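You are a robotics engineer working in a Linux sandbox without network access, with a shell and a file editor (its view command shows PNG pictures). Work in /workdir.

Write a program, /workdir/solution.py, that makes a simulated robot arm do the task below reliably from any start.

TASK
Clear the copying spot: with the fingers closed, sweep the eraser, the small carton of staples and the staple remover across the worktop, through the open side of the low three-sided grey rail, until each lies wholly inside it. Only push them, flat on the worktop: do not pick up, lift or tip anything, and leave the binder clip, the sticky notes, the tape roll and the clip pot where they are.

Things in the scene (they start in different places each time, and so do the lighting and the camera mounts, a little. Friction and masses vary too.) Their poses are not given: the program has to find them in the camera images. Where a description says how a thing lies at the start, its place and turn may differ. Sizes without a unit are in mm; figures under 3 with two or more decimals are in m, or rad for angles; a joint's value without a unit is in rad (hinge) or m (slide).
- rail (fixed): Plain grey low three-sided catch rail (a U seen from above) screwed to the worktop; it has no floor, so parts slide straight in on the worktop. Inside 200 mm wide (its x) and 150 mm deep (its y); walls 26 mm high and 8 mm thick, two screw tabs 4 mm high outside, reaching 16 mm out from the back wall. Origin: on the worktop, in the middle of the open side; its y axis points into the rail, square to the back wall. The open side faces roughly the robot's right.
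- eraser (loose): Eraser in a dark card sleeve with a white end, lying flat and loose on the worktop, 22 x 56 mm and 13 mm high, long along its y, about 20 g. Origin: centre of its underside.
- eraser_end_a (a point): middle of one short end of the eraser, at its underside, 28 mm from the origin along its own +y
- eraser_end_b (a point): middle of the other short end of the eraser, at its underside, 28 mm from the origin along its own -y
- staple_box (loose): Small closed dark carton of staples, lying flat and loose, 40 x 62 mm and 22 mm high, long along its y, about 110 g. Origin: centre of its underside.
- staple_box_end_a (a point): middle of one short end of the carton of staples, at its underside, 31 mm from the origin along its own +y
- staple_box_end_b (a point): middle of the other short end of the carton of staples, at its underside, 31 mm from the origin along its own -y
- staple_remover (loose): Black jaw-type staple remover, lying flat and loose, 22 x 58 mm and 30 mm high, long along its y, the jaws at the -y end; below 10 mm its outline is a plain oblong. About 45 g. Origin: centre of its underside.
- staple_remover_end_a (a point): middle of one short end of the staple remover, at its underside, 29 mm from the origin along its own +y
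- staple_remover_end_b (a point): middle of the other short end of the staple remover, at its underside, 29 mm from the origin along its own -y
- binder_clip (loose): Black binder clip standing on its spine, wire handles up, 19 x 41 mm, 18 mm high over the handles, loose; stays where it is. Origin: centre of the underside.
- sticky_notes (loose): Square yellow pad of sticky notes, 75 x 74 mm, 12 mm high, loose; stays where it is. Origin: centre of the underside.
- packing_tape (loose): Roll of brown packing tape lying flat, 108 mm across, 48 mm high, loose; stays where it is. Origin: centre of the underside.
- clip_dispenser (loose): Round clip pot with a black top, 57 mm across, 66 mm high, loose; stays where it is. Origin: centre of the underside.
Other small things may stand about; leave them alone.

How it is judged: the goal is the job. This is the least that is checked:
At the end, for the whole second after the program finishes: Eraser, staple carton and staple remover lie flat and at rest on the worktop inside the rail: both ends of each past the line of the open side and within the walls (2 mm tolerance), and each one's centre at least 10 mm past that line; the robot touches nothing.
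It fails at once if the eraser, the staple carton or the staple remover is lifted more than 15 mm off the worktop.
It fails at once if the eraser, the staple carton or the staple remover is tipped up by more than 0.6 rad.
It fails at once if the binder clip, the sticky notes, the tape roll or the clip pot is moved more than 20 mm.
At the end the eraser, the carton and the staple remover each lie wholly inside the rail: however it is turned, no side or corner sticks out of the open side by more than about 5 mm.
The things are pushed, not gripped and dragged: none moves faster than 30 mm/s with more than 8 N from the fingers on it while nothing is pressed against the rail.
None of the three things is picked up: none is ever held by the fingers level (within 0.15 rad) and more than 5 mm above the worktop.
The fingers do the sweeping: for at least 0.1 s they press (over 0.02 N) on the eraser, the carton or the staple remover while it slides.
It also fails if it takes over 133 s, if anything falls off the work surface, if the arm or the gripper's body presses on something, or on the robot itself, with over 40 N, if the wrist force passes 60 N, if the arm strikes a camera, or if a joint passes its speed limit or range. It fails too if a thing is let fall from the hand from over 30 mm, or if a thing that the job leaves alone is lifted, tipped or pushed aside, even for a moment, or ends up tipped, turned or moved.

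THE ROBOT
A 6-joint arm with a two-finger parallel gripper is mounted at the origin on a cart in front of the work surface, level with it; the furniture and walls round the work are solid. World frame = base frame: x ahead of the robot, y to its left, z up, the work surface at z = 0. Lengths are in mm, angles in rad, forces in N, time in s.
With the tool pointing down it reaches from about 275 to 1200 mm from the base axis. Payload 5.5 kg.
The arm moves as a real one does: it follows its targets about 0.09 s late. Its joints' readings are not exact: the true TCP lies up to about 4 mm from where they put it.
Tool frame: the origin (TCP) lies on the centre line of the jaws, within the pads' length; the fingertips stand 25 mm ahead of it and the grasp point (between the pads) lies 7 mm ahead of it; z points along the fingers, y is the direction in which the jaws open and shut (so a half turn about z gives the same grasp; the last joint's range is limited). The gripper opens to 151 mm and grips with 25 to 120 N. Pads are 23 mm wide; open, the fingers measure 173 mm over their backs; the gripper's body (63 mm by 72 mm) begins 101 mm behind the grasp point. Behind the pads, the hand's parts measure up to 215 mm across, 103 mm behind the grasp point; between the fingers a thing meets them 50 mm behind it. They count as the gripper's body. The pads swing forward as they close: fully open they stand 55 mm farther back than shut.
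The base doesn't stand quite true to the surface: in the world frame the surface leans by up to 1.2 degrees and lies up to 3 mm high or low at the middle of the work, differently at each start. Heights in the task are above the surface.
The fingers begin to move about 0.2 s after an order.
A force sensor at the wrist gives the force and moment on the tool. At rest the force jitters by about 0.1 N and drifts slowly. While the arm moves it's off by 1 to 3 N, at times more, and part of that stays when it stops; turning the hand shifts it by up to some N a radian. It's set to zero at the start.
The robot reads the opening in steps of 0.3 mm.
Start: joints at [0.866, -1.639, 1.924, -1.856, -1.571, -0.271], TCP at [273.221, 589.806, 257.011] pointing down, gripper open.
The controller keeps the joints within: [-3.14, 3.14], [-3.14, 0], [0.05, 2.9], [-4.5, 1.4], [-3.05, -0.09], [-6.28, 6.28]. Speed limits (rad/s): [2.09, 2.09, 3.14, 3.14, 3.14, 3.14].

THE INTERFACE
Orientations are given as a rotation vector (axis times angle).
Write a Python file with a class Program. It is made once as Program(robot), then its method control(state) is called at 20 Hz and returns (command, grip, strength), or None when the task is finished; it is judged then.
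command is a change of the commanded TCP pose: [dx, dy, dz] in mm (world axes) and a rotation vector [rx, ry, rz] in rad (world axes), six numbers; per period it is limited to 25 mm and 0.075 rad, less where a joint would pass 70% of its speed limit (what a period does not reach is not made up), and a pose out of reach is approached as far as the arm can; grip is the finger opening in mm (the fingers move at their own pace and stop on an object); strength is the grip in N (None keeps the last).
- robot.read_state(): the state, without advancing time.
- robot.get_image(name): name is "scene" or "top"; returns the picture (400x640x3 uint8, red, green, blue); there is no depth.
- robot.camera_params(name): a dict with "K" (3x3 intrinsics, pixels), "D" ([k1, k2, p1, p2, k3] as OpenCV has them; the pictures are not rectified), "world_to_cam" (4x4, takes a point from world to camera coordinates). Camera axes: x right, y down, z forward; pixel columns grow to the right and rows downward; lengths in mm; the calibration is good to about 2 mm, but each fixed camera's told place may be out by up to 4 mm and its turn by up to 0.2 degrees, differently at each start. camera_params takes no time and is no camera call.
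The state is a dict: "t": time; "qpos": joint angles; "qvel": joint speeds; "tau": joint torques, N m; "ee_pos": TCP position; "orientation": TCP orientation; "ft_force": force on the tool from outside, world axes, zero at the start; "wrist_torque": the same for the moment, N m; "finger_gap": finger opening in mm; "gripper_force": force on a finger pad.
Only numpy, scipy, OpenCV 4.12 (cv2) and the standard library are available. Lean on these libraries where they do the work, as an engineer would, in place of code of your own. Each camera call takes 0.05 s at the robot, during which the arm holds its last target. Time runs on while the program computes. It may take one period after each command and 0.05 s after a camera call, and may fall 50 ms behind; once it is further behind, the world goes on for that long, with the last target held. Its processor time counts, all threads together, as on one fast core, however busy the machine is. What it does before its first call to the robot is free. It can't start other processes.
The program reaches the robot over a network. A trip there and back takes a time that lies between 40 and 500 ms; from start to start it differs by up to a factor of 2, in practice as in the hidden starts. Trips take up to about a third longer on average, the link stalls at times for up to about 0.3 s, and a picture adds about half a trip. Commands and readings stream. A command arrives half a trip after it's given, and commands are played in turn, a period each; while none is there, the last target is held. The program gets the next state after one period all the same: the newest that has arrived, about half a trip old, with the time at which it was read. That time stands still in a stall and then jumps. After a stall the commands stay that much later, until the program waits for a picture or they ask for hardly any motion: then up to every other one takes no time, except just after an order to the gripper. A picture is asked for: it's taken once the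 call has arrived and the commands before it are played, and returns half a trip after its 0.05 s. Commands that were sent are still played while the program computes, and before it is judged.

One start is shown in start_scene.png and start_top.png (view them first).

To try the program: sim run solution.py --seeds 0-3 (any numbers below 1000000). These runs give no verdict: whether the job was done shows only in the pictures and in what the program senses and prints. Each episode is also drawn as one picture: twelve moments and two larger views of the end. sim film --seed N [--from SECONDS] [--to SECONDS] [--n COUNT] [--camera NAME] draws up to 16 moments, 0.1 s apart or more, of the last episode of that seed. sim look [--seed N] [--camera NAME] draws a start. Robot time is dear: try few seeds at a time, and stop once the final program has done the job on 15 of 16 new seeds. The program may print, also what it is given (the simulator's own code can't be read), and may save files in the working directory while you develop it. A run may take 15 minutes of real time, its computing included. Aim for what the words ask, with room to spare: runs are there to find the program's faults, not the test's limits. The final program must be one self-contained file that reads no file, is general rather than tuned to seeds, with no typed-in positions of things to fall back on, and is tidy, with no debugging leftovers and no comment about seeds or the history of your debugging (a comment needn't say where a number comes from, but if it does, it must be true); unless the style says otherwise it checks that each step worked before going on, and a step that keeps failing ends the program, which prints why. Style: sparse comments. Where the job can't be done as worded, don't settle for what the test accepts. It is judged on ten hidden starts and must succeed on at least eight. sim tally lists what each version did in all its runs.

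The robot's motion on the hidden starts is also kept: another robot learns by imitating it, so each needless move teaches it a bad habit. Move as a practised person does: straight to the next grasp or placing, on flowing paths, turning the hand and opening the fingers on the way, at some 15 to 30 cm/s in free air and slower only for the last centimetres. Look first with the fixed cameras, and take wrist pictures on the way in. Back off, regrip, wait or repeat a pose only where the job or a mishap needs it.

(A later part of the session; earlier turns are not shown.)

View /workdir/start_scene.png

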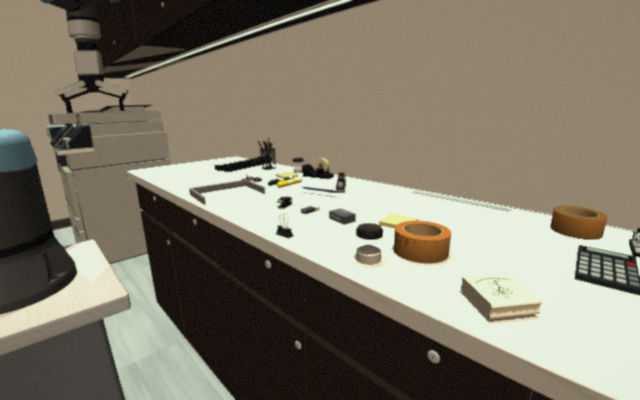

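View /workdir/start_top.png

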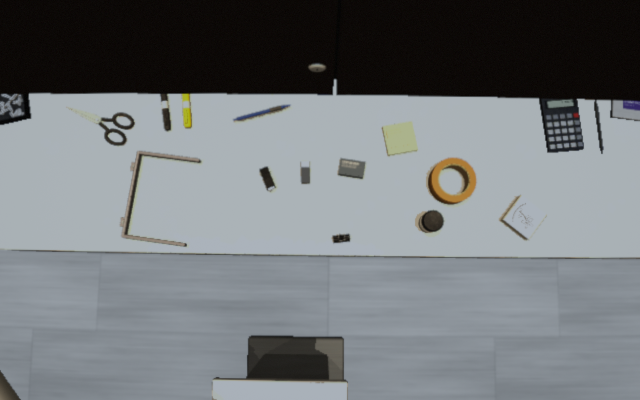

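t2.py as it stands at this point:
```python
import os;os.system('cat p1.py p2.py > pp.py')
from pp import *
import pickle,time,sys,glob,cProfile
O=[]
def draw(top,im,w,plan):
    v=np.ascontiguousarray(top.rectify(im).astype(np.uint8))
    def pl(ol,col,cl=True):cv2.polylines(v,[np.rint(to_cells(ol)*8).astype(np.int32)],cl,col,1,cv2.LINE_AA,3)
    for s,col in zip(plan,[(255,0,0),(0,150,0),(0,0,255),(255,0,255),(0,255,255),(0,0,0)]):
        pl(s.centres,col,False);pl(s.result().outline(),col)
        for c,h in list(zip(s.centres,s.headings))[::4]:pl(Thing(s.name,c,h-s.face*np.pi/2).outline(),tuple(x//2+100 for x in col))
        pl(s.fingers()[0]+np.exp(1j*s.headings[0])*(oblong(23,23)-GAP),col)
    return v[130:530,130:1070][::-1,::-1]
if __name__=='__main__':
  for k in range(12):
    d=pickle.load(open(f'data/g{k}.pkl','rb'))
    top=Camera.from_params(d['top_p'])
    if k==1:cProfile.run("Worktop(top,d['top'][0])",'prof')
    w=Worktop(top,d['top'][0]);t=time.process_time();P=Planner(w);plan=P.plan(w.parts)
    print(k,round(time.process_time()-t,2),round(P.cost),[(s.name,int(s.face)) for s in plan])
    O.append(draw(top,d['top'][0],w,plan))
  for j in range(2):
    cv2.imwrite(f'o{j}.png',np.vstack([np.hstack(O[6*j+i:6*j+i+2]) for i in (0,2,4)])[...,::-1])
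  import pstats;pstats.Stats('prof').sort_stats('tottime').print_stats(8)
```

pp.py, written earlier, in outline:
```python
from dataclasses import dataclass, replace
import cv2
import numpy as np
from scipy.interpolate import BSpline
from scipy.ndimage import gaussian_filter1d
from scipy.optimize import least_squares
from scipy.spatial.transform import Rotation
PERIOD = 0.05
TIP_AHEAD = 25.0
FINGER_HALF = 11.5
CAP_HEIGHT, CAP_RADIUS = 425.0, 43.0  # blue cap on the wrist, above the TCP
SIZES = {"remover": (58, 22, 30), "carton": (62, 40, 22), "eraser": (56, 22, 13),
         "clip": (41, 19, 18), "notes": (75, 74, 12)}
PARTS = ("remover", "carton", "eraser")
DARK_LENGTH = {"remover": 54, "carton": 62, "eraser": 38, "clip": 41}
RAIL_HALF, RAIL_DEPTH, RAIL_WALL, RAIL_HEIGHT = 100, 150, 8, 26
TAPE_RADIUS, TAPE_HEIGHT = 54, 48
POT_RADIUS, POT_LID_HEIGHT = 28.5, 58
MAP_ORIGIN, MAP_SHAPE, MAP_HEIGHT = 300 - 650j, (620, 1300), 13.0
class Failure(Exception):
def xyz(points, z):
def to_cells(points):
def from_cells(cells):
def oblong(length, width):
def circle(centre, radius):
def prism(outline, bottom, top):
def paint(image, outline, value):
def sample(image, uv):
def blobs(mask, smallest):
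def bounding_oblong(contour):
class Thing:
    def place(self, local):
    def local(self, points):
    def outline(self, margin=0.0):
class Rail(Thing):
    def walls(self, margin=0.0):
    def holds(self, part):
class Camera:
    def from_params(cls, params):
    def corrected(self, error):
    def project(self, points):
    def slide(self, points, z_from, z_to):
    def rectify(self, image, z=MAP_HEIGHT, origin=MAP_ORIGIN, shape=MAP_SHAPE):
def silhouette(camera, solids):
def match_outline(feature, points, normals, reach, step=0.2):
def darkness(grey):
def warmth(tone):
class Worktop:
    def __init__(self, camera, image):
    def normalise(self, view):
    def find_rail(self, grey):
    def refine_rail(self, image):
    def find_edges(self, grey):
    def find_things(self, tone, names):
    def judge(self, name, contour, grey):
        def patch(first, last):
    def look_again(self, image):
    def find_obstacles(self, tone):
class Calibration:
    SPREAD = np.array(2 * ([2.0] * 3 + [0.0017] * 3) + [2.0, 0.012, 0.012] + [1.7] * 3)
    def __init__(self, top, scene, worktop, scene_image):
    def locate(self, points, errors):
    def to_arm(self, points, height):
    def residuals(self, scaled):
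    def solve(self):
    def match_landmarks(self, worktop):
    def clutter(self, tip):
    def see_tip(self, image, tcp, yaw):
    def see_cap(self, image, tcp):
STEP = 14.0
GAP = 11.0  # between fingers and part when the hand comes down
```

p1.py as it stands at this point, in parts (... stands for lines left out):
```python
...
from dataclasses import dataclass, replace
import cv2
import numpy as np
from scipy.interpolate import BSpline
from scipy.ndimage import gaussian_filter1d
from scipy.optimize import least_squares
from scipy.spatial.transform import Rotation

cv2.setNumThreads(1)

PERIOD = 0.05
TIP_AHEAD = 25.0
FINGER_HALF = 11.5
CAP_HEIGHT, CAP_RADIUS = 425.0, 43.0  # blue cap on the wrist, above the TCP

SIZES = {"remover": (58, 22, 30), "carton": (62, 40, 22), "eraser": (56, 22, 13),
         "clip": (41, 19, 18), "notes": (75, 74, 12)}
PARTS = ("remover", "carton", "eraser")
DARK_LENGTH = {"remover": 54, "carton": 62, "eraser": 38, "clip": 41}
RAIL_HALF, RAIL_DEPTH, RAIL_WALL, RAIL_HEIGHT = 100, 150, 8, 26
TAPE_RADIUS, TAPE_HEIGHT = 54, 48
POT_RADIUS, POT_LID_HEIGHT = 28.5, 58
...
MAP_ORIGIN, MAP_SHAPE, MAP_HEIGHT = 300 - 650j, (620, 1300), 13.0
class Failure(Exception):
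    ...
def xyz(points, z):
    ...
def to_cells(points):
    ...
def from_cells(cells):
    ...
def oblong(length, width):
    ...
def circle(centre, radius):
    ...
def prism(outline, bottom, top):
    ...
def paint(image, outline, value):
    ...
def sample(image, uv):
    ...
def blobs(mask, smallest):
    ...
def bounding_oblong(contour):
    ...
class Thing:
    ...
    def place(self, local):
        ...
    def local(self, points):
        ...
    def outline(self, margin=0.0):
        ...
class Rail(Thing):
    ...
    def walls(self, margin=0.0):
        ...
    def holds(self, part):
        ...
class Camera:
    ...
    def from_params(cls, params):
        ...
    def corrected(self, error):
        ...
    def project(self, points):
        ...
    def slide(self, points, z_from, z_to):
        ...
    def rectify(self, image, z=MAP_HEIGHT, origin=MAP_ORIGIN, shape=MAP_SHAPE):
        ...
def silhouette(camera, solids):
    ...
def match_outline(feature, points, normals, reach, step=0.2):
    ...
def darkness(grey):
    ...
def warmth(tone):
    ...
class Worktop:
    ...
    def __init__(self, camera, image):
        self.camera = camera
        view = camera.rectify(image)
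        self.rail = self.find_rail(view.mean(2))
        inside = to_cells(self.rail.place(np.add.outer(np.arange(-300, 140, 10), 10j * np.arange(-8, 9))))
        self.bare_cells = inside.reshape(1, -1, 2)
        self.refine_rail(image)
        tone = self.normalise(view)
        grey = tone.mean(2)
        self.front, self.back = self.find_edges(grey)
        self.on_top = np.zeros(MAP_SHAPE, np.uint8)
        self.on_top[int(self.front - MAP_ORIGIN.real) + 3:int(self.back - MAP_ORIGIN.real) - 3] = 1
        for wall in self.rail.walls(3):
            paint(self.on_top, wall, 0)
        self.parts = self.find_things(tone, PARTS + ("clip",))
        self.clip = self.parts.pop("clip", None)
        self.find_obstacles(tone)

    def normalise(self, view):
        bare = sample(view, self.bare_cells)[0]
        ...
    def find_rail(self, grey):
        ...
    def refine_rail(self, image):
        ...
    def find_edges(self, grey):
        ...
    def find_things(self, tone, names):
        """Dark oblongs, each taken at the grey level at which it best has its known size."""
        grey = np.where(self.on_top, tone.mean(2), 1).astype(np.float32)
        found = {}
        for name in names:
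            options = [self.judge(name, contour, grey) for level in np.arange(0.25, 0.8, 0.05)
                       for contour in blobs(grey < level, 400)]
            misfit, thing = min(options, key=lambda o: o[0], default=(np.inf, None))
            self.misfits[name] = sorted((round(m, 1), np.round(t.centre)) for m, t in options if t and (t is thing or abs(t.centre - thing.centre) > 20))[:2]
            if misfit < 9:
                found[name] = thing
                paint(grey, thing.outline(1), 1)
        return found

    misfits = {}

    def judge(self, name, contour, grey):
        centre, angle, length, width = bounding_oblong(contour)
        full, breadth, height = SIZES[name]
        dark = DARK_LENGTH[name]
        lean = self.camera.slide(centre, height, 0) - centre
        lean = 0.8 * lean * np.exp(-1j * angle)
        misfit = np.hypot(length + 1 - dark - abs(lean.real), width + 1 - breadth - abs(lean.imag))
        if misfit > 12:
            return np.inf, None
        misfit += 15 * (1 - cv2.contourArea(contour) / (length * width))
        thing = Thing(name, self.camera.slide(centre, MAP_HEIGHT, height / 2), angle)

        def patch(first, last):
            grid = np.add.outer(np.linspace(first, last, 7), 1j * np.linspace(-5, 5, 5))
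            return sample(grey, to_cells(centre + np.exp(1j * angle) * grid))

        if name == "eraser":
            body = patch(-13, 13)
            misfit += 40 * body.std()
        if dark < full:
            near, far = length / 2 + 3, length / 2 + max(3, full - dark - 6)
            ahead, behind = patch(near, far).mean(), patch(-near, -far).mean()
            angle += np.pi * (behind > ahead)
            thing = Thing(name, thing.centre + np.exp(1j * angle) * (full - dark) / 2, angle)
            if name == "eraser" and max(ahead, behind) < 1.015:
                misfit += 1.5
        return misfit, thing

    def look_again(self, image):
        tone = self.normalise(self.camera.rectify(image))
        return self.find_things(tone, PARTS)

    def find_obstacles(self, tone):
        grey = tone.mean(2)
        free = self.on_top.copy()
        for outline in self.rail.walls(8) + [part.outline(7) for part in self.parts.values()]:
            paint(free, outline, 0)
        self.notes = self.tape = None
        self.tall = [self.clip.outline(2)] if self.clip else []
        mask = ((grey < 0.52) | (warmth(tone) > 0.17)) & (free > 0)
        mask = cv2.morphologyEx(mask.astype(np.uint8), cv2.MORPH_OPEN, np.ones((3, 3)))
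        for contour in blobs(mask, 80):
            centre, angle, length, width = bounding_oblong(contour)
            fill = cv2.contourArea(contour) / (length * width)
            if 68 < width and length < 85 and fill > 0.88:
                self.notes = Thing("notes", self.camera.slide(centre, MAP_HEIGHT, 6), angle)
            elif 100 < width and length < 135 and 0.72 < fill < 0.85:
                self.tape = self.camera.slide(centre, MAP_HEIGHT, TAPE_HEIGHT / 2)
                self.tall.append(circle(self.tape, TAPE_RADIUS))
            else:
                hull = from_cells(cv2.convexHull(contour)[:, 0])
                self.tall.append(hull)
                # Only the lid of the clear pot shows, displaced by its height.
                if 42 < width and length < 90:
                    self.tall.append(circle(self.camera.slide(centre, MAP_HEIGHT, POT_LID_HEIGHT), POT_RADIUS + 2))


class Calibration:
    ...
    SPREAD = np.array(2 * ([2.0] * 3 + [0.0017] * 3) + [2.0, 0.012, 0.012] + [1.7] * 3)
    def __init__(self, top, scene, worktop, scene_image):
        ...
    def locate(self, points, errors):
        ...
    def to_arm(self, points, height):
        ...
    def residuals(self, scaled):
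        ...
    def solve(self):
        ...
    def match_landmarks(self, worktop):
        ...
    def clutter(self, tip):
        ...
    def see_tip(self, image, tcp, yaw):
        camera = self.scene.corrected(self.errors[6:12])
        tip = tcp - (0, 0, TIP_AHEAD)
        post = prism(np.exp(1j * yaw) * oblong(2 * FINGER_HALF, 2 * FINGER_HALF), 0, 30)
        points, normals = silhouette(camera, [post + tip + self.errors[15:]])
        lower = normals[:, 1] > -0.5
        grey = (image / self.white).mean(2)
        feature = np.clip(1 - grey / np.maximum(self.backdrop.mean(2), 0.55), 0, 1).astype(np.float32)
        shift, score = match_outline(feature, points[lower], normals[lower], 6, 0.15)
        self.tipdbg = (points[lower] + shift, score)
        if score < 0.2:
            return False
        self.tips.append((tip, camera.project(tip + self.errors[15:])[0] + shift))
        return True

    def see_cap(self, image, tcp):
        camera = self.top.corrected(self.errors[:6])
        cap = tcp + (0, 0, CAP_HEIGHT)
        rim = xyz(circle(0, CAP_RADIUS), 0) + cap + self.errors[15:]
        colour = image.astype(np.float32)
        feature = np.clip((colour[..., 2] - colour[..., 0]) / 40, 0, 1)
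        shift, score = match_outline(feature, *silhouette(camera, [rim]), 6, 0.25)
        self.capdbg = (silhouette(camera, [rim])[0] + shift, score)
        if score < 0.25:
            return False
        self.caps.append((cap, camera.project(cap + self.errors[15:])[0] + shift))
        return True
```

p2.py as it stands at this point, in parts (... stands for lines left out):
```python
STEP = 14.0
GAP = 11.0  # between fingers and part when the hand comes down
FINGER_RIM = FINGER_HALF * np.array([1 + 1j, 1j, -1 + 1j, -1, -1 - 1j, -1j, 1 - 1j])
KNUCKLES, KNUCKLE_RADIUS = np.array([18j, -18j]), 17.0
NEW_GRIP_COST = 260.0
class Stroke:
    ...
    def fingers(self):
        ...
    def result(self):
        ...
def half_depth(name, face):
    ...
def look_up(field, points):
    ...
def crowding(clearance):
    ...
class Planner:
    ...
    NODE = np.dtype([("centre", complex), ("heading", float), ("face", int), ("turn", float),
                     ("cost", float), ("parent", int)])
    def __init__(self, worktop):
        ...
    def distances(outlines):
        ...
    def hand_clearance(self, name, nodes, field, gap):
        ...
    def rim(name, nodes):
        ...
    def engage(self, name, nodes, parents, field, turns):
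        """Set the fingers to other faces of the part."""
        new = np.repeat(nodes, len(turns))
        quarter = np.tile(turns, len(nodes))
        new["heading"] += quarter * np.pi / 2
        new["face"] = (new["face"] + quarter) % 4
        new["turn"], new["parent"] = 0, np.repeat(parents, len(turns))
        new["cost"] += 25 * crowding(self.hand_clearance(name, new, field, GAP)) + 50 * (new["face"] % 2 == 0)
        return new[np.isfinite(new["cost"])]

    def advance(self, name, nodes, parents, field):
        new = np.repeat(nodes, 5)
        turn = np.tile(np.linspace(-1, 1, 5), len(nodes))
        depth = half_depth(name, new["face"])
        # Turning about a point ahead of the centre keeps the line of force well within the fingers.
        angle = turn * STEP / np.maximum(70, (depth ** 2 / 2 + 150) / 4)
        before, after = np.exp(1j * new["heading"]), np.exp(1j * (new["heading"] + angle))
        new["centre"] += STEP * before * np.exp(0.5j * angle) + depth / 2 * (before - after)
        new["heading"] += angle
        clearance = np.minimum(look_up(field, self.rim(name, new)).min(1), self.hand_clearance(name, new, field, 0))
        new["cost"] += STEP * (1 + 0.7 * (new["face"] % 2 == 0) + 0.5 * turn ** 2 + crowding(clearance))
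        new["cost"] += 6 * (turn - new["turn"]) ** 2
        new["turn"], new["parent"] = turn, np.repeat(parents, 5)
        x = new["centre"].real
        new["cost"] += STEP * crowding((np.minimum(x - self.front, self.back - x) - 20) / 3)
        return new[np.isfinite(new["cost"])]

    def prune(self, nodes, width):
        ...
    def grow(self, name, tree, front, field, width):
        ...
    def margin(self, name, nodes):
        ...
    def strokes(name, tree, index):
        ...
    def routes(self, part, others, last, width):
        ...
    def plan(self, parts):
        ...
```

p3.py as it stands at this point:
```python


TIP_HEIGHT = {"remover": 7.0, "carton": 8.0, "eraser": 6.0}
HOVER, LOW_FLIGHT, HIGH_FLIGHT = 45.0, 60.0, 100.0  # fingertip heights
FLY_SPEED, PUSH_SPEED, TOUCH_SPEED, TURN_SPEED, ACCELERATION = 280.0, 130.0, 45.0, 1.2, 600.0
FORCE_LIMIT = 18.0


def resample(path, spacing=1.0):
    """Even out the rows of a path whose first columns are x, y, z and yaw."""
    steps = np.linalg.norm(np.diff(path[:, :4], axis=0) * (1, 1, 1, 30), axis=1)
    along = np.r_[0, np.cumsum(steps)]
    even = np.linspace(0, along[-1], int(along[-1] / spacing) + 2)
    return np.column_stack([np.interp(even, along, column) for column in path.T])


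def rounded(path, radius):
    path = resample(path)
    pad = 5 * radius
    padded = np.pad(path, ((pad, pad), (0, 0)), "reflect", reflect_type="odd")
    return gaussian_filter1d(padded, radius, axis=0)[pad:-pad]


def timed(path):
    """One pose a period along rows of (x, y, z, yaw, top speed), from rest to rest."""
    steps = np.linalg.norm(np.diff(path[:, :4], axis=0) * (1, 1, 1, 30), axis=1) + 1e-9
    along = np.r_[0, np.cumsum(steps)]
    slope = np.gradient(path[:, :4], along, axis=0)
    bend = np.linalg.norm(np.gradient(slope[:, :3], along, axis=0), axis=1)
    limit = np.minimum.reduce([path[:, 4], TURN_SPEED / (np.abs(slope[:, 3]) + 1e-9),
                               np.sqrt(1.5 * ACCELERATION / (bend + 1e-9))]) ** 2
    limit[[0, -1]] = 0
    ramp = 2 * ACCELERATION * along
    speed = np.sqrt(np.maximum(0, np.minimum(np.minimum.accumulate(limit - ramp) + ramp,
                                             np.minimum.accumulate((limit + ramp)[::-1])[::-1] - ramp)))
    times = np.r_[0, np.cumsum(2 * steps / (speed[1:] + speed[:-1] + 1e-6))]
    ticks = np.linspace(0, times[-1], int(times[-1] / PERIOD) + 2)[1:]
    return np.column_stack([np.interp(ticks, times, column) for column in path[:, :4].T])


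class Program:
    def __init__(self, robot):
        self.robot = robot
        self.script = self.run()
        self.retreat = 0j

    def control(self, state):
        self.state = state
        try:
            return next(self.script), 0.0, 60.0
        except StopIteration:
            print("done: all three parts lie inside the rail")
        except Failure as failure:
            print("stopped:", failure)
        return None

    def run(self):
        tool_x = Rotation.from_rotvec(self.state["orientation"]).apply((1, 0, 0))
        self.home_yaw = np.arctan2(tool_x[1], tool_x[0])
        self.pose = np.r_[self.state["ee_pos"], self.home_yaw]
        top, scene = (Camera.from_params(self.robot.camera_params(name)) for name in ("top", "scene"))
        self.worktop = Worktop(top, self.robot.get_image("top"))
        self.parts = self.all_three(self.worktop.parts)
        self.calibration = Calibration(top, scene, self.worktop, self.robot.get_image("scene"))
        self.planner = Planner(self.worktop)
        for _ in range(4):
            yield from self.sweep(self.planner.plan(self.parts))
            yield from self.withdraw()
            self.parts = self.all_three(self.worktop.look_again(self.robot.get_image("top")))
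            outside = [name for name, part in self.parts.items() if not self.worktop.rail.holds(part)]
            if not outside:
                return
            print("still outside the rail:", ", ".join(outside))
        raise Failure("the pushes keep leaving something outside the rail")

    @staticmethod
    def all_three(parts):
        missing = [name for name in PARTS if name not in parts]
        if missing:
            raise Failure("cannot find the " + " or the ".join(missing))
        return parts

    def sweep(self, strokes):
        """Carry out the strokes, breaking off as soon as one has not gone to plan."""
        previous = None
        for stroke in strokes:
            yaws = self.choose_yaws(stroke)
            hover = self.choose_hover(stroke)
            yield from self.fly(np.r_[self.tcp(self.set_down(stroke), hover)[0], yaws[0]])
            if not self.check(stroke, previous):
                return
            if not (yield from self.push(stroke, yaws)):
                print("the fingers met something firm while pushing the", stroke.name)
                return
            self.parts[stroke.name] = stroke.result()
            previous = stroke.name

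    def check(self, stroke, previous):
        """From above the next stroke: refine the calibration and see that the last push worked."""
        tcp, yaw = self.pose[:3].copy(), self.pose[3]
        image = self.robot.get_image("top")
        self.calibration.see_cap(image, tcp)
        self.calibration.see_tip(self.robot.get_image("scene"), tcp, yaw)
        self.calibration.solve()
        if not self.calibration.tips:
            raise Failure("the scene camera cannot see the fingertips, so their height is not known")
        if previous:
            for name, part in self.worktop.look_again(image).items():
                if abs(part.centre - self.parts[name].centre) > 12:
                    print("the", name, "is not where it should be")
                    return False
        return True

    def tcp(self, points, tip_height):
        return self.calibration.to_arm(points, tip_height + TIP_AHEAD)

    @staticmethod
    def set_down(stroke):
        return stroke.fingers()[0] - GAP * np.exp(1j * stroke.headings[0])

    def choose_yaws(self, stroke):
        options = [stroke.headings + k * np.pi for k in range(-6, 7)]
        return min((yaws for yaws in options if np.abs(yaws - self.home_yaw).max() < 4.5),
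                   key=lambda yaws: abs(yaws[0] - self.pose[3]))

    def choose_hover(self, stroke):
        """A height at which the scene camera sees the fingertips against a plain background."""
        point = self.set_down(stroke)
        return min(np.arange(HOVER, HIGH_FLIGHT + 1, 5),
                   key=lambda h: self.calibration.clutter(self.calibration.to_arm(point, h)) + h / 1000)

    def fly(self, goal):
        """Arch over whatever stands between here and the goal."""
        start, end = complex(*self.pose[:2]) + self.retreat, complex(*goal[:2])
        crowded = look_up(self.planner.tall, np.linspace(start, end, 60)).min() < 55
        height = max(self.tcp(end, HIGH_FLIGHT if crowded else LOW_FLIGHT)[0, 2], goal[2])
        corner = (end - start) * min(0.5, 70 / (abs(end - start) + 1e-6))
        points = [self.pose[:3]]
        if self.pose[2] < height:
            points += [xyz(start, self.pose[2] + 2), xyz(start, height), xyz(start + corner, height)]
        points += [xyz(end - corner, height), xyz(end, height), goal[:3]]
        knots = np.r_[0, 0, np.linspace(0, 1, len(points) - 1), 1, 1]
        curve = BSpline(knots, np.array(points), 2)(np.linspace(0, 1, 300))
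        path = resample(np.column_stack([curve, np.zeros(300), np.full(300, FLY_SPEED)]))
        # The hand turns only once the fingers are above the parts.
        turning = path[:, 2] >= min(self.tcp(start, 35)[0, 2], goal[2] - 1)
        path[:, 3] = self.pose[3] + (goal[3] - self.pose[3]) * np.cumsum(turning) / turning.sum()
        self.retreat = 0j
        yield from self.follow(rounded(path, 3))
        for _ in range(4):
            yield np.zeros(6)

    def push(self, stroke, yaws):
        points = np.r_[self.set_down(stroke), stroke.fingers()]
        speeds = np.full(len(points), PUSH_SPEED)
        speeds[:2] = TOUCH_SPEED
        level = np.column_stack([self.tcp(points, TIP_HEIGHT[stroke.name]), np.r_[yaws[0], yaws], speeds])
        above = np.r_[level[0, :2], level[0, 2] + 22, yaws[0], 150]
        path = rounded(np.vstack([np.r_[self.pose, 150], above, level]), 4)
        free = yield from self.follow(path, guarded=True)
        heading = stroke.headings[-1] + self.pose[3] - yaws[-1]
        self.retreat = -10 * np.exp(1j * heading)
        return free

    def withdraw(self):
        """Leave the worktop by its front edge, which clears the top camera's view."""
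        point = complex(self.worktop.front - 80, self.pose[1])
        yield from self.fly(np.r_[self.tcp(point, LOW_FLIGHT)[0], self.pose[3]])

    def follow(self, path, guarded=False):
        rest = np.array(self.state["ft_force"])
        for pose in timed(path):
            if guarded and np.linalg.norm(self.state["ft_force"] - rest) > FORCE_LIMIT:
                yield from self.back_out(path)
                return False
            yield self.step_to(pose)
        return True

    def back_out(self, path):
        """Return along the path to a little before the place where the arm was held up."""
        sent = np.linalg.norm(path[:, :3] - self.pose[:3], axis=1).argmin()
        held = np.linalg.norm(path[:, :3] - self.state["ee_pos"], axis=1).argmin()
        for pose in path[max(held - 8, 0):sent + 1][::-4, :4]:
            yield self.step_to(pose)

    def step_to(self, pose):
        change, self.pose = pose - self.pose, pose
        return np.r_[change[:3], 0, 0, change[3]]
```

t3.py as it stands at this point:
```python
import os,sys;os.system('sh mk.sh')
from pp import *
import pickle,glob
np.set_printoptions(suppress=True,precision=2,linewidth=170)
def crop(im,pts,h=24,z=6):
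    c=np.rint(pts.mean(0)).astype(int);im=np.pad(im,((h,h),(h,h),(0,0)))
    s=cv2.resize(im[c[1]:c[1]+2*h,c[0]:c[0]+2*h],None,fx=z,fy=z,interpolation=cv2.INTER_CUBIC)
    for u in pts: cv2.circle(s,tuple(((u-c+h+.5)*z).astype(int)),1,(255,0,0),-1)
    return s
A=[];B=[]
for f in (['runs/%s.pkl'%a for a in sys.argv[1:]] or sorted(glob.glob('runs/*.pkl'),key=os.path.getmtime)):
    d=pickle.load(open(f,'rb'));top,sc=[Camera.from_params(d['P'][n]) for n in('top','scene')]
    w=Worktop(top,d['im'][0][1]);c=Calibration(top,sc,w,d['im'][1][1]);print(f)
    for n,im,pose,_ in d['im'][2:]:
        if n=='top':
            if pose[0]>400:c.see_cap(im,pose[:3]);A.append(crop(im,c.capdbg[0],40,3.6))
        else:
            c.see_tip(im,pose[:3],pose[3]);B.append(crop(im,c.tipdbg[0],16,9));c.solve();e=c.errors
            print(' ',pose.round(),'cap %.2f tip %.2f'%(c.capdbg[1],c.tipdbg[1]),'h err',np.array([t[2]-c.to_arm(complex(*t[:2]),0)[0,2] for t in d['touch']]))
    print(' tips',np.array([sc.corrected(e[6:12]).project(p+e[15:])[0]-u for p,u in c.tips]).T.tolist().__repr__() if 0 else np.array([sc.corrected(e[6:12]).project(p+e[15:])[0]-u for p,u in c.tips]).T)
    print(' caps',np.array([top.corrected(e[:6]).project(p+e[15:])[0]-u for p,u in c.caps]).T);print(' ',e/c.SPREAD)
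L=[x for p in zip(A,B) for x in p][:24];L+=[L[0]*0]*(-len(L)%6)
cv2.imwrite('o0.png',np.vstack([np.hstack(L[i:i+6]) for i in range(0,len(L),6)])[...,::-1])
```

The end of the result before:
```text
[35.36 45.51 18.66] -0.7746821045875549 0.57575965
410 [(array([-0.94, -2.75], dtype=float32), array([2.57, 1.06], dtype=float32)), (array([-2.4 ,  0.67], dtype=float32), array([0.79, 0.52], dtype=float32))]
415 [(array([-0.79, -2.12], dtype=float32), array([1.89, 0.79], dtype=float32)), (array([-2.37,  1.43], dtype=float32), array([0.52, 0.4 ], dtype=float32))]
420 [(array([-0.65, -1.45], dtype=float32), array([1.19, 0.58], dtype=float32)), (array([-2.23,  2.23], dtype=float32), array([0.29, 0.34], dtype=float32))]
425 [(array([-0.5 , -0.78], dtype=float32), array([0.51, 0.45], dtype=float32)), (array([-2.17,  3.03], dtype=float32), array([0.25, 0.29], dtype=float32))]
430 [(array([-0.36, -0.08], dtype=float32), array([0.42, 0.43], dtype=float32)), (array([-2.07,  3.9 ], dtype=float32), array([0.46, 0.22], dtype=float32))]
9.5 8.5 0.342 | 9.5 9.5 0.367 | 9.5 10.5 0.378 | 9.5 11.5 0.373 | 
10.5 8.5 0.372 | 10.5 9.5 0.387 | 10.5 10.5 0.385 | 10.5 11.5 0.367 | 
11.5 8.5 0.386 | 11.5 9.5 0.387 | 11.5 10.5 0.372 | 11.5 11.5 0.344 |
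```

```bash
cd /workdir; python3 - <<'E'
import re
def rep(s,a,b):
    assert a in s,a
    return s.replace(a,b)
s=open('p1.py').read()
s=rep(s,"CAP_HEIGHT, CAP_RADIUS = 425.0, 43.0  # blue cap on the wrist, above the TCP","CAP_RINGS = ((35.4, 427.0), (45.5, 408.3))  # the wrist's blue cap: radius, height above the TCP\nTIP_SEEN_HIGH = 3.0  # the pictures put the fingertips this much higher than a touch does")
s=rep(s,"""        cap = tcp + (0, 0, CAP_HEIGHT)
        rim = xyz(circle(0, CAP_RADIUS), 0) + cap + self.errors[15:]
""","""        rim = np.vstack([xyz(circle(0, radius), z) for radius, z in CAP_RINGS]) + tcp
        cap = rim.mean(0)
        rim += self.errors[15:]
""")
s=rep(s,"/ 40, 0, 1)","/ 40, -1, 1)")
s=rep(s,"[rim]), 6, 0.25)","[rim]), 8, 0.25)")
s=rep(s,"tip = tcp - (0, 0, TIP_AHEAD)","tip = tcp - (0, 0, TIP_AHEAD - TIP_SEEN_HIGH)")
s=rep(s,"oblong(2 * FINGER_HALF, 2 * FINGER_HALF), 0, 30","oblong(22, 20), 0, 28")
s=rep(s,"self.judge(name, contour, grey)","self.judge(name, contour, tone)")
s=rep(s,"def judge(self, name, contour, grey)","def judge(self, name, contour, tone)")
a=s.index("        def patch(");b=s.index("    def look_again")
s=s[:a]+'''        def patch(first, last, left, right):
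            grid = np.add.outer(np.linspace(first, last, 7), 1j * np.linspace(left, right, 5))
            return sample(tone, to_cells(centre + np.exp(1j * angle) * grid))

        # The dark body is not the whole thing: the eraser has a white end, the remover bright jaws.
        pale_end = 0
        if name == "eraser":
            misfit += 40 * patch(-13, 13, -5, 5).mean(2).std()
            contrast = []
            for span in np.outer((1, -1), length / 2 + np.array([4, 13])):
                flanks = (patch(*span, 15, 18).mean() + patch(*span, -15, -18).mean()) / 2
                contrast.append(patch(*span, -6, 6).mean() / flanks - 1)
            pale_end = 1 if contrast[0] > contrast[1] else -1
            misfit += 1.5 * (max(contrast) < 0.015)
            self.contrast = contrast
        elif name == "remover":
            ahead, behind = (patch(*span, -4, 4)[..., 2].mean(1).max() > 1.04
                             for span in np.outer((1, -1), length / 2 + np.array([1, 5])))
            pale_end = int(ahead) - int(behind)
        centre = self.camera.slide(centre, MAP_HEIGHT, height / 2) + pale_end * np.exp(1j * angle) * (full - dark) / 2
        return misfit, Thing(name, centre, angle + np.pi * (pale_end < 0))

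'''+s[b:]
s=rep(s,"        thing = Thing(name, self.camera.slide(centre, MAP_HEIGHT, height / 2), angle)\n","")
s=rep(s,"""    def find_obstacles(""","""    def confirm(self, image, part):
        \"\"\"True if the part is seen at its place, False if that is bare, None if it cannot be told.\"\"\"
        tone = self.normalise(self.camera.rectify(image))
        near = np.zeros_like(self.on_top)
        paint(near, part.outline(22), 1)
        seen = self.find_things(np.where(near[..., None], tone, 1), [part.name]).get(part.name)
        if seen:
            return abs(seen.centre - part.centre) < 12
        spot = sample(tone, to_cells(part.place(oblong(12, 8)))[None])
        return False if spot.min() > 0.8 else None

    def find_obstacles(""")
s=rep(s,"""        self.find_obstacles(tone)
""","""        self.find_obstacles(tone)
        for outline in self.tall:
            paint(self.on_top, outline, 0)
""")
s+='''
    def shows(self, image, part):
        """Whether the scene picture is dark where the part should be."""
        body = xyz(part.place(oblong(14, 8)), SIZES[part.name][2] * 0.8)
        uv = self.scene.corrected(self.errors[6:12]).project(self.locate(body, self.errors))
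        return sample(np.float32(image / self.white), uv[None]).mean(2).min() < 0.7
'''
open('p1.py','w').write(s)
s=open('p2.py').read()
s=rep(s,'+ 50 * (new','+ 35 * (new');s=rep(s,'1 + 0.7 * (new','1 + 0.45 * (new')
open('p2.py','w').write(s)
s=open('p3.py').read()
a=s.index("    def check(");b=s.index("    def tcp(")
s=s[:a]+'''    def check(self, stroke, previous):
        """From above the next stroke: refine the calibration and see that the last push worked."""
        tcp, yaw = self.pose[:3], self.pose[3]
        worked = None if previous else True
        if previous != stroke.name:
            image = self.robot.get_image("top")
            self.calibration.see_cap(image, tcp)
            if previous:
                worked = self.worktop.confirm(image, self.parts[previous])
        if worked is None or not self.calibration.tips:
            image = self.robot.get_image("scene")
            self.calibration.see_tip(image, tcp, yaw)
            worked = worked or self.calibration.shows(image, self.parts[previous])
        if not self.calibration.tips:
            raise Failure("the scene camera cannot see the fingertips, so their height is not known")
        self.calibration.solve()
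        if not worked:
            print("the", previous, "is not where the push should have left it")
        return worked

'''+s[b:]
open('p3.py','w').write(s)
s=open('t3.py').read()
s=rep(s,"if pose[0]>400:c.see_cap(im,pose[:3]);","if pose[0]>400:c.see_cap(im,pose[:3]);")
s=rep(s,"L=[x for p in zip(A,B) for x in p][:24]","L=A[-12:]+B[-18:]")
open('t3.py','w').write(s)
E
OPENBLAS_NUM_THREADS=1 python3 t3.py; sed -i "s/    r=sc.corr/    e=w.parts['eraser'];print(np.round(e.centre),round(e.angle,1))\n    r=sc.corr/" t1.py;  OPENBLAS_NUM_THREADS=1 python3 t1.py | grep -v '^  u'; sim run devrun.py --seeds 2-5
```

```text
runs/87686.pkl
  [633.   7.  69.  -0.] cap 0.71 tip 0.44 h err [0.92 1.4 ]
  [652. -85.  83.  -0.] cap 0.62 tip 0.42 h err [0.41 0.89]
  [ 571. -137.   89.    0.] cap 0.89 tip 0.44 h err [0.22 0.67]
 tips [[ 0.2   0.   -0.02]
 [ 0.12 -0.18 -0.08]]
 caps [[-0.1  -0.29  0.34]
 [ 0.22  0.1  -0.19]]
  [ 0.95 -0.79  0.16  0.94  1.25 -0.18 -0.17  0.43  0.53 -0.22  0.29 -0.06  0.38 -0.9   0.04 -0.66  0.3  -0.9 ]
runs/82001.pkl
  [577.  28.  71.   1.] cap 0.72 tip 0.36 h err [-0.19  0.57]
  [518. -77. 102.   0.] cap 0.78 tip 0.36 h err [-0.64  0.1 ]
  [ 588. -118.   76.   -1.] cap 0.89 tip 0.37 h err [-0.84 -0.17]
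  [ 591. -118.   77.   -1.] cap 0.89 tip 0.37 h err [-0.91 -0.27]
  [ 448. -264.  125.   -3.] cap 0.80 tip 0.38 h err [-0.97 -0.46]
  [ 448. -264.  125.   -3.] cap 0.80 tip 0.38 h err [-0.98 -0.5 ]
  [ 628. -239.   76.   -1.] cap 0.81 tip 0.39 h err [-1.   -0.61]
  [ 632. -238.   71.   -1.] cap 0.80 tip 0.37 h err [-1.01 -0.7 ]
 tips [[ 0.    0.08 -0.04 -0.1   0.    0.    0.02  0.01]
 [ 0.05  0.16 -0.01  0.04 -0.06 -0.03 -0.2  -0.25]]
 caps [[ 0.47  0.27  0.04 -0.05  0.23 -0.01 -0.35 -0.43]
 [ 0.14 -0.12 -0.03 -0.04  0.07 -0.18  0.17  0.21]]
  [-0.23 -0.29 -0.51 -0.15 -0.17 -0.42  0.19  0.31 -0.12  1.25  0.1   0.05  2.53  0.06  0.99  0.03  0.01 -1.61]
0 0.93 0.19 0.31 444.0 834.0 {'remover': [2.8, 9.4], 'carton': [1.8, 14.1], 'eraser': [2.2, 12.1], 'clip': [2.6, 11.1]}
(599+23j) 4.3
1 0.77 0.17 0.28 449.0 848.0 {'remover': [2.6, 9.0], 'carton': [1.7], 'eraser': [2.4, 12.2], 'clip': [2.5]}
(603+48j) 5.4
2 0.88 0.28 0.27 450.0 851.0 {'remover': [3.2, 10.1], 'carton': [3.2], 'eraser': [4.5, 12.9], 'clip': [3.6]}
(681-30j) 3.3
3 1.02 0.23 0.29 445.0 836.0 {'remover': [2.1, 7.8], 'carton': [1.1, 14.8], 'eraser': [1.5, 9.4], 'clip': [1.8, 14.4]}
(614-145j) 3.9
4 0.76 0.15 0.29 443.0 832.0 {'remover': [3.3, 9.3], 'carton': [1.6, 18.2], 'eraser': [3.8, 11.5], 'clip': [2.0, 13.8]}
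(590-81j) 3.5
5 0.78 0.27 0.3 445.0 851.0 {'remover': [3.1, 10.0], 'carton': [0.8, 14.7], 'eraser': [2.2, 12.4], 'clip': [2.9]}
(558-86j) 3.3
6 0.88 0.24 0.29 447.0 847.0 {'remover': [1.7, 9.1], 'carton': [1.4, 14.8], 'eraser': [3.9, 7.6], 'clip': [1.9]}
(544+65j) 4.5
7 0.89 0.22 0.28 445.0 857.0 {'remover': [2.3, 8.8], 'carton': [1.5, 14.5], 'eraser': [2.0, 10.8], 'clip': [2.4, 13.5]}
(685+87j) 4.2
8 0.82 0.16 0.31 448.0 839.0 {'remover': [2.3, 9.1], 'carton': [1.2, 14.2], 'eraser': [1.6, 11.4], 'clip': [3.0]}
(579-235j) 5.8
9 0.79 0.21 0.31 452.0 866.0 {'remover': [2.6, 9.6], 'carton': [2.5, 14.2], 'eraser': [3.1, 10.6], 'clip': [1.9, 9.4]}
(607-75j) 6.1
10 0.72 0.23 0.29 447.0 841.0 {'remover': [3.1, 9.5], 'carton': [1.7, 14.9], 'eraser': [1.8, 11.6], 'clip': [3.4, 9.2]}
(554+19j) 5.7
11 0.7 0.17 0.23 441.0 852.0 {'remover': [2.0, 7.2], 'carton': [1.7, 14.8], 'eraser': [2.9, 11.6], 'clip': [2.4, 10.7]}
(546-210j) 3.8
seed 2: ran (48.63 s, 2.15 s of it while the program computed)
  peaks (forces smoothed over 0.04 s; joint_speed as a share of its limit): {'wrist_N': 11.3, 'joint_speed': 0.4}
  printed:
    id 74157
    t=5.6 push remover 3 len 168 tips 1 caps 1 at [551.1 -13.9 125.1   0.6] corr [-1.8 -1.   4. ]
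    t=10.5 push eraser 3 len 140 tips 1 caps 2 at [683.5 -64.4  74.3   1.7] corr [-2.6 -0.7  3.6]
    t=15.6 push carton 2 len 70 tips 1 caps 3 at [ 455.1 -277.    89.    -0. ] corr [-1.2 -1.  -0.8]
    t=19.6 push carton 3 len 392 tips 2 caps 3 at [ 563.8 -322.9   89.2   -1.6] corr [-0.6 -1.3 -0.9]
        remover err along 0.5 across -0.2 deg 0.6 margin 87
        carton err along 0.1 across 0.1 deg 0.3 margin 27
        eraser err along 1.2 across 0.5 deg 0.1 margin 44
    finished at 25.7
    touch (605+14j) true-est -1.3
    touch (565-297j) true-est -0.8
    done: all three parts lie inside the rail
seed 3: ran (41.52 s, 1.32 s of it while the program computed)
  peaks (forces smoothed over 0.04 s; joint_speed as a share of its limit): {'wrist_N': 8.89, 'joint_speed': 0.42}
  printed:
    id 82912
    t=4.9 push carton 0 len 98 tips 1 caps 1 at [577.6   7.  124.3   1.6] corr [1.4 2.1 0.3]
    t=9.6 push remover 1 len 126 tips 1 caps 2 at [521.6 -62.9 124.3   1.5] corr [ 1.7  2.2 -0.7]
    t=14.6 push eraser 3 len 252 tips 1 caps 3 at [ 638.6 -166.8   75.8    2.4] corr [1.4 2.5 0.7]
        remover err along -11.1 across 2.9 deg 44.3 margin 13
        carton err along 0.1 across 0.5 deg 0.0 margin 69
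        eraser err along 1.3 across -0.3 deg 0.8 margin 30
    finished at 20.0
    touch (571+10j) true-est -0.7
    touch (637-144j) true-est -0.7
    done: all three parts lie inside the rail
seed 4: ran (47.68 s, 0.96 s of it while the program computed)
  peaks (forces smoothed over 0.04 s; joint_speed as a share of its limit): {'wrist_N': 11.28, 'joint_speed': 0.43}
  printed:
    id 82352
    t=4.6 push remover 1 len 210 tips 1 caps 1 at [690.2  65.   70.2   2.7] corr [ 4.1 -1.2  4.4]
    t=10.2 push eraser 3 len 308 tips 1 caps 2 at [ 607.7 -112.7   75.8    2. ] corr [ 5.1 -1.1  5.6]
    t=16.1 push carton 0 len 56 tips 1 caps 3 at [ 667.5 -206.5   85.8    1.3] corr [ 5.2 -0.6  5.7]
    t=19.9 push carton 1 len 378 tips 2 caps 3 at [ 731.9 -124.    75.     2.9] corr [ 5.3 -1.   5.7]
        remover err along 3.2 across -0.1 deg -12.9 margin 82
        carton err along 0.5 across -0.3 deg -0.2 margin 26
        eraser err along 1.4 across 0.8 deg -0.9 margin 47
    finished at 25.8
    touch (587+122j) true-est -0.2
    touch (727-98j) true-est -1.4
    done: all three parts lie inside the rail
seed 5: ran (46.6 s, 1.88 s of it while the program computed)
  peaks (forces smoothed over 0.04 s; joint_speed as a share of its limit): {'wrist_N': 10.98, 'joint_speed': 0.45}
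  printed:
    id 83518
    t=5.4 push carton 1 len 280 tips 1 caps 1 at [577.1  47.8  70.6   2.4] corr [ 2.5 -0.5  4. ]
    t=11.7 push eraser 3 len 406 tips 1 caps 2 at [ 567.2 -119.4   70.9    1.8] corr [ 3.2 -0.4  0.9]
    t=18.8 push remover 3 len 490 tips 1 caps 3 at [ 575.4 -257.8   83.5    1.1] corr [ 3.8 -0.9 -1.5]
        remover err along -1.5 across -0.0 deg 1.5 margin 32
        carton err along -0.5 across -0.1 deg -0.5 margin 91
        eraser err along 1.3 across 1.3 deg 0.2 margin 81
    finished at 25.9
    touch (572+179j) true-est -0.1
    touch (572-232j) true-est 0.1
    done: all three parts lie inside the rail
seed 2 drawn, picture: /workdir/pics/film_20_2.png
seed 3 drawn, picture: /workdir/pics/film_20_3.png
seed 4 drawn, picture: /workdir/pics/film_20_4.png
seed 5 drawn, picture: /workdir/pics/film_20_5.png
4 run
```

```bash
cd /workdir; cat > t5.py <<'E'
from t2 import *
O=[]
for a in sys.argv[1:]:
    d=pickle.load(open(f'runs/{a}.pkl','rb'));top=Camera.from_params(d['P']['top']);T=[x[1] for x in d['im'] if x[0]=='top']
    pl=[Stroke(*s) for s in d['strokes']]
    O.append(np.hstack([draw(top,T[0],None,pl),draw(top,T[-1],None,[])]))
cv2.imwrite('o0.png',np.vstack(O)[...,::-1])
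E
python3 t5.py 82912 82352; sim film --seed 3 --from 10 --to 14 --n 12 --camera scene
```

View /workdir/o0.png

```text
picture: /workdir/pics/part_0_3.png
```

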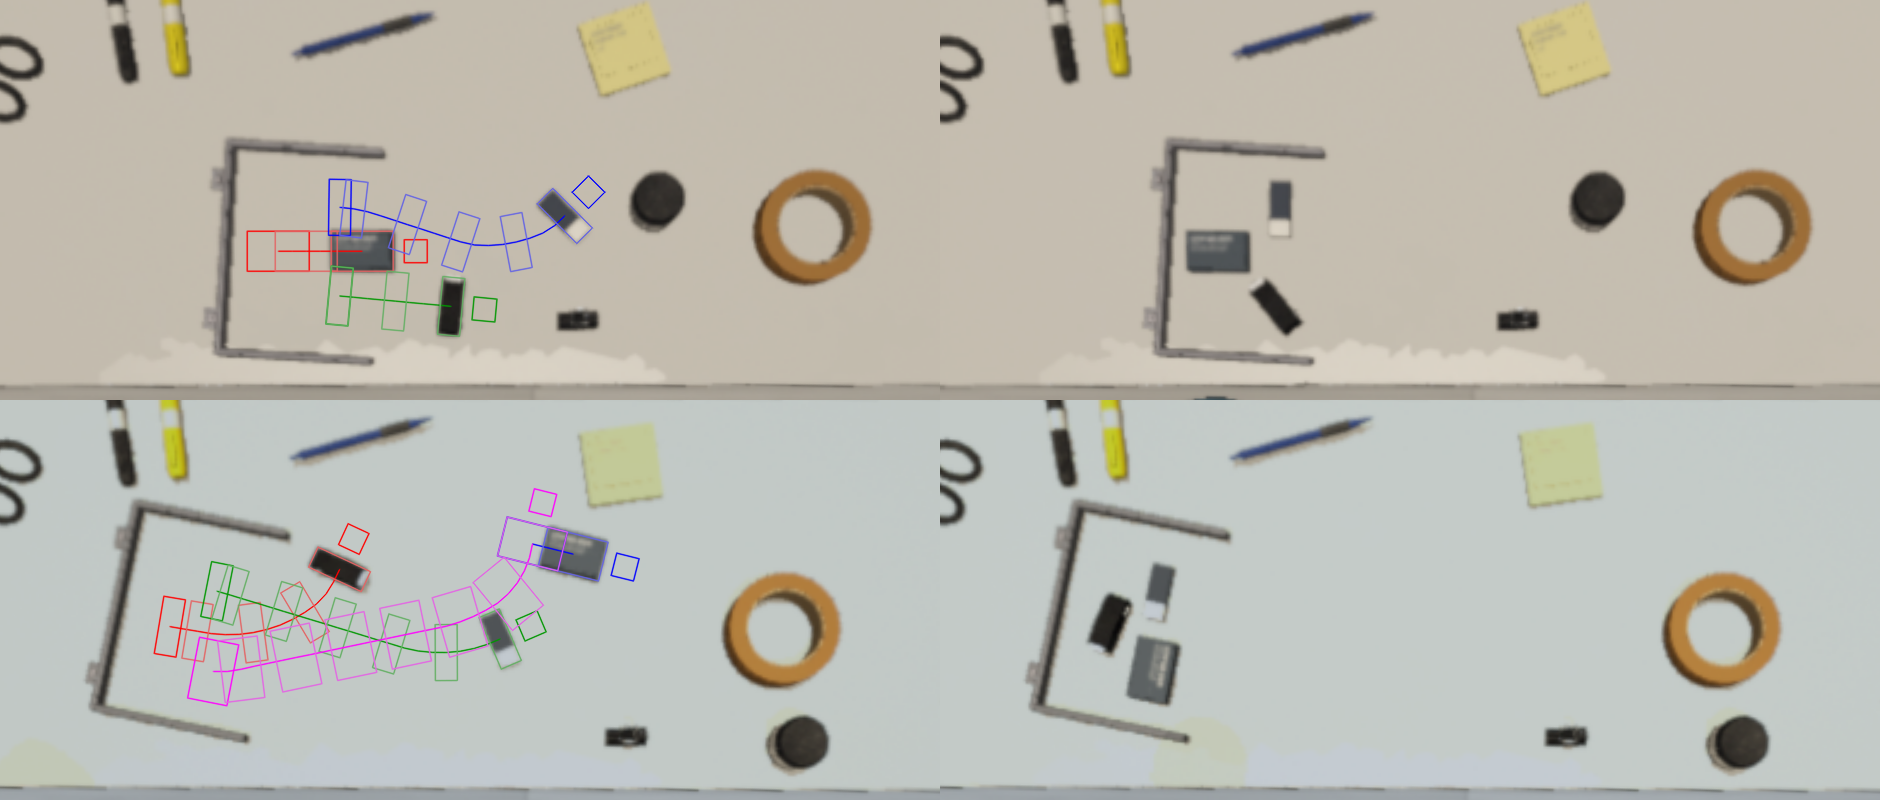

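View /workdir/pics/part_0_3.png

```bash
cd /workdir; python3 - <<'E'
import pickle,numpy as np,cv2
from pp import *
np.set_printoptions(suppress=True,precision=1,linewidth=170)
d=pickle.load(open('runs/82912.pkl','rb'));L=np.array(d['log'])
print(L[(L[:,0]>10.6)&(L[:,0]<12.9)][::2,:7])
o=[]
for k in range(12):
    d=pickle.load(open(f'data/g{k}.pkl','rb'));top,sc=Camera.from_params(d['top_p']),Camera.from_params(d['scene_p'])
    w=Worktop(top,d['top'][0]);u,v=np.rint(sc.project(xyz(w.parts['remover'].centre,15))[0]).astype(int)
    im=np.mean(d['scene'],0)[v-16:v+16,u-20:u+20];o.append(cv2.resize((255*(im/255)**.6).astype('u1'),None,fx=10,fy=10,interpolation=cv2.INTER_CUBIC))
cv2.imwrite('o0.png',np.vstack([np.hstack(o[i:i+4]) for i in (0,4,8)])[...,::-1])
E
```

View /workdir/o0.png

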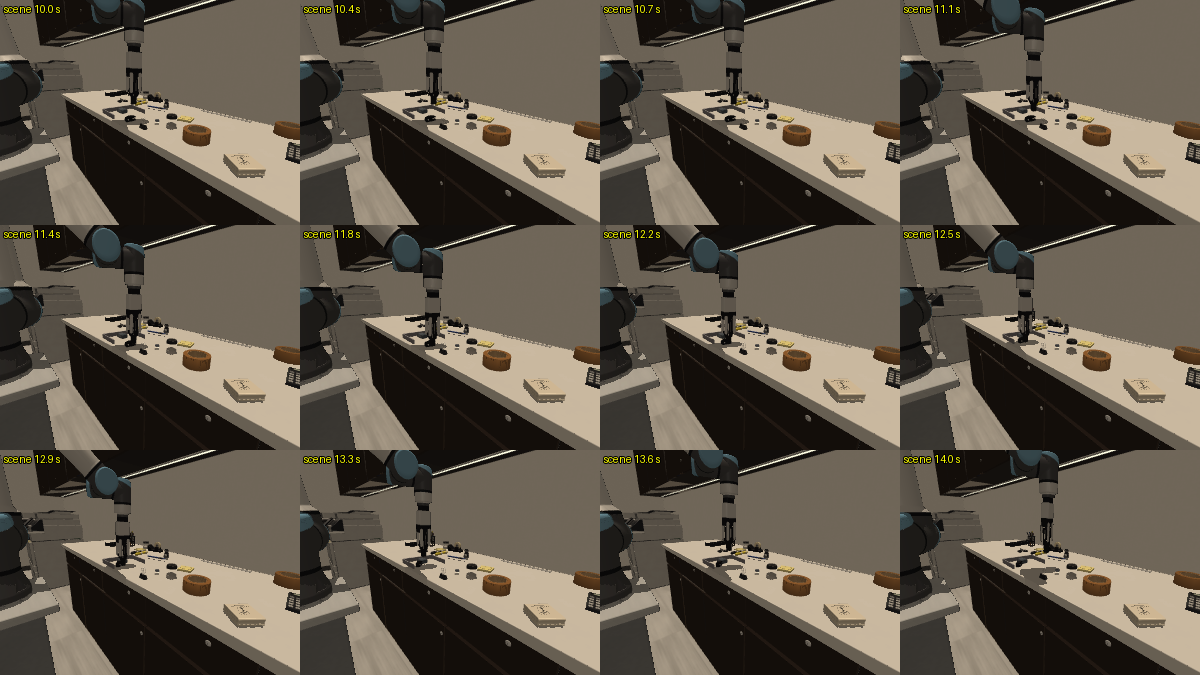

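```text
[[ 10.7 521.6 -62.9 124.3  -0.4   0.2  -0.3]
 [ 10.8 521.7 -62.9 123.5  -0.3   0.2   0.2]
 [ 10.8 521.8 -63.  120.5  -0.7   0.5   1. ]
 [ 10.9 521.9 -63.  112.4  -0.5   0.1   1. ]
 [ 11.1 521.8 -62.9  95.3  -0.6   0.2   0.1]
 [ 11.1 521.8 -62.9  90.4  -0.3   0.6  -0.8]
 [ 11.3 521.7 -62.9  65.6  -0.3   0.2  -0.1]
 [ 11.3 521.8 -62.9  56.2  -0.4   0.2  -0.7]
 [ 11.4 521.6 -62.8  45.9  -0.1   0.   -0.3]
 [ 11.5 521.6 -62.4  36.8  -0.7  -0.2  -0.8]
 [ 11.7 521.8 -59.   32.   -0.1  -0.4  -0.9]
 [ 11.8 522.4 -54.1  31.3  -0.3  -0.2  -0.5]
 [ 11.8 522.8 -51.   31.3  -0.6  -0.3  -0.7]
 [ 11.9 523.6 -43.   31.4  -0.2  -0.7  -0. ]
 [ 12.1 525.  -27.8  31.4  -0.4  -0.4  -0.3]
 [ 12.2 526.2 -15.1  31.5  -0.2  -0.3  -0.1]
 [ 12.2 527.3  -3.5  31.5  -0.5  -0.1   0.6]
 [ 12.4 528.6  10.2  31.6  -0.2  -0.2  -0.3]
 [ 12.5 529.8  22.9  31.6  -0.3  -0.2  -0.5]
 [ 12.5 530.3  28.2  31.7   0.1  -0.3   0. ]
 [ 12.6 531.8  44.9  31.7   0.    0.3   0. ]
 [ 12.8 532.8  56.2  31.8  -0.2   0.8  -0.3]
 [ 12.8 533.   59.1  31.9  -0.3   0.8  -0.6]]
```

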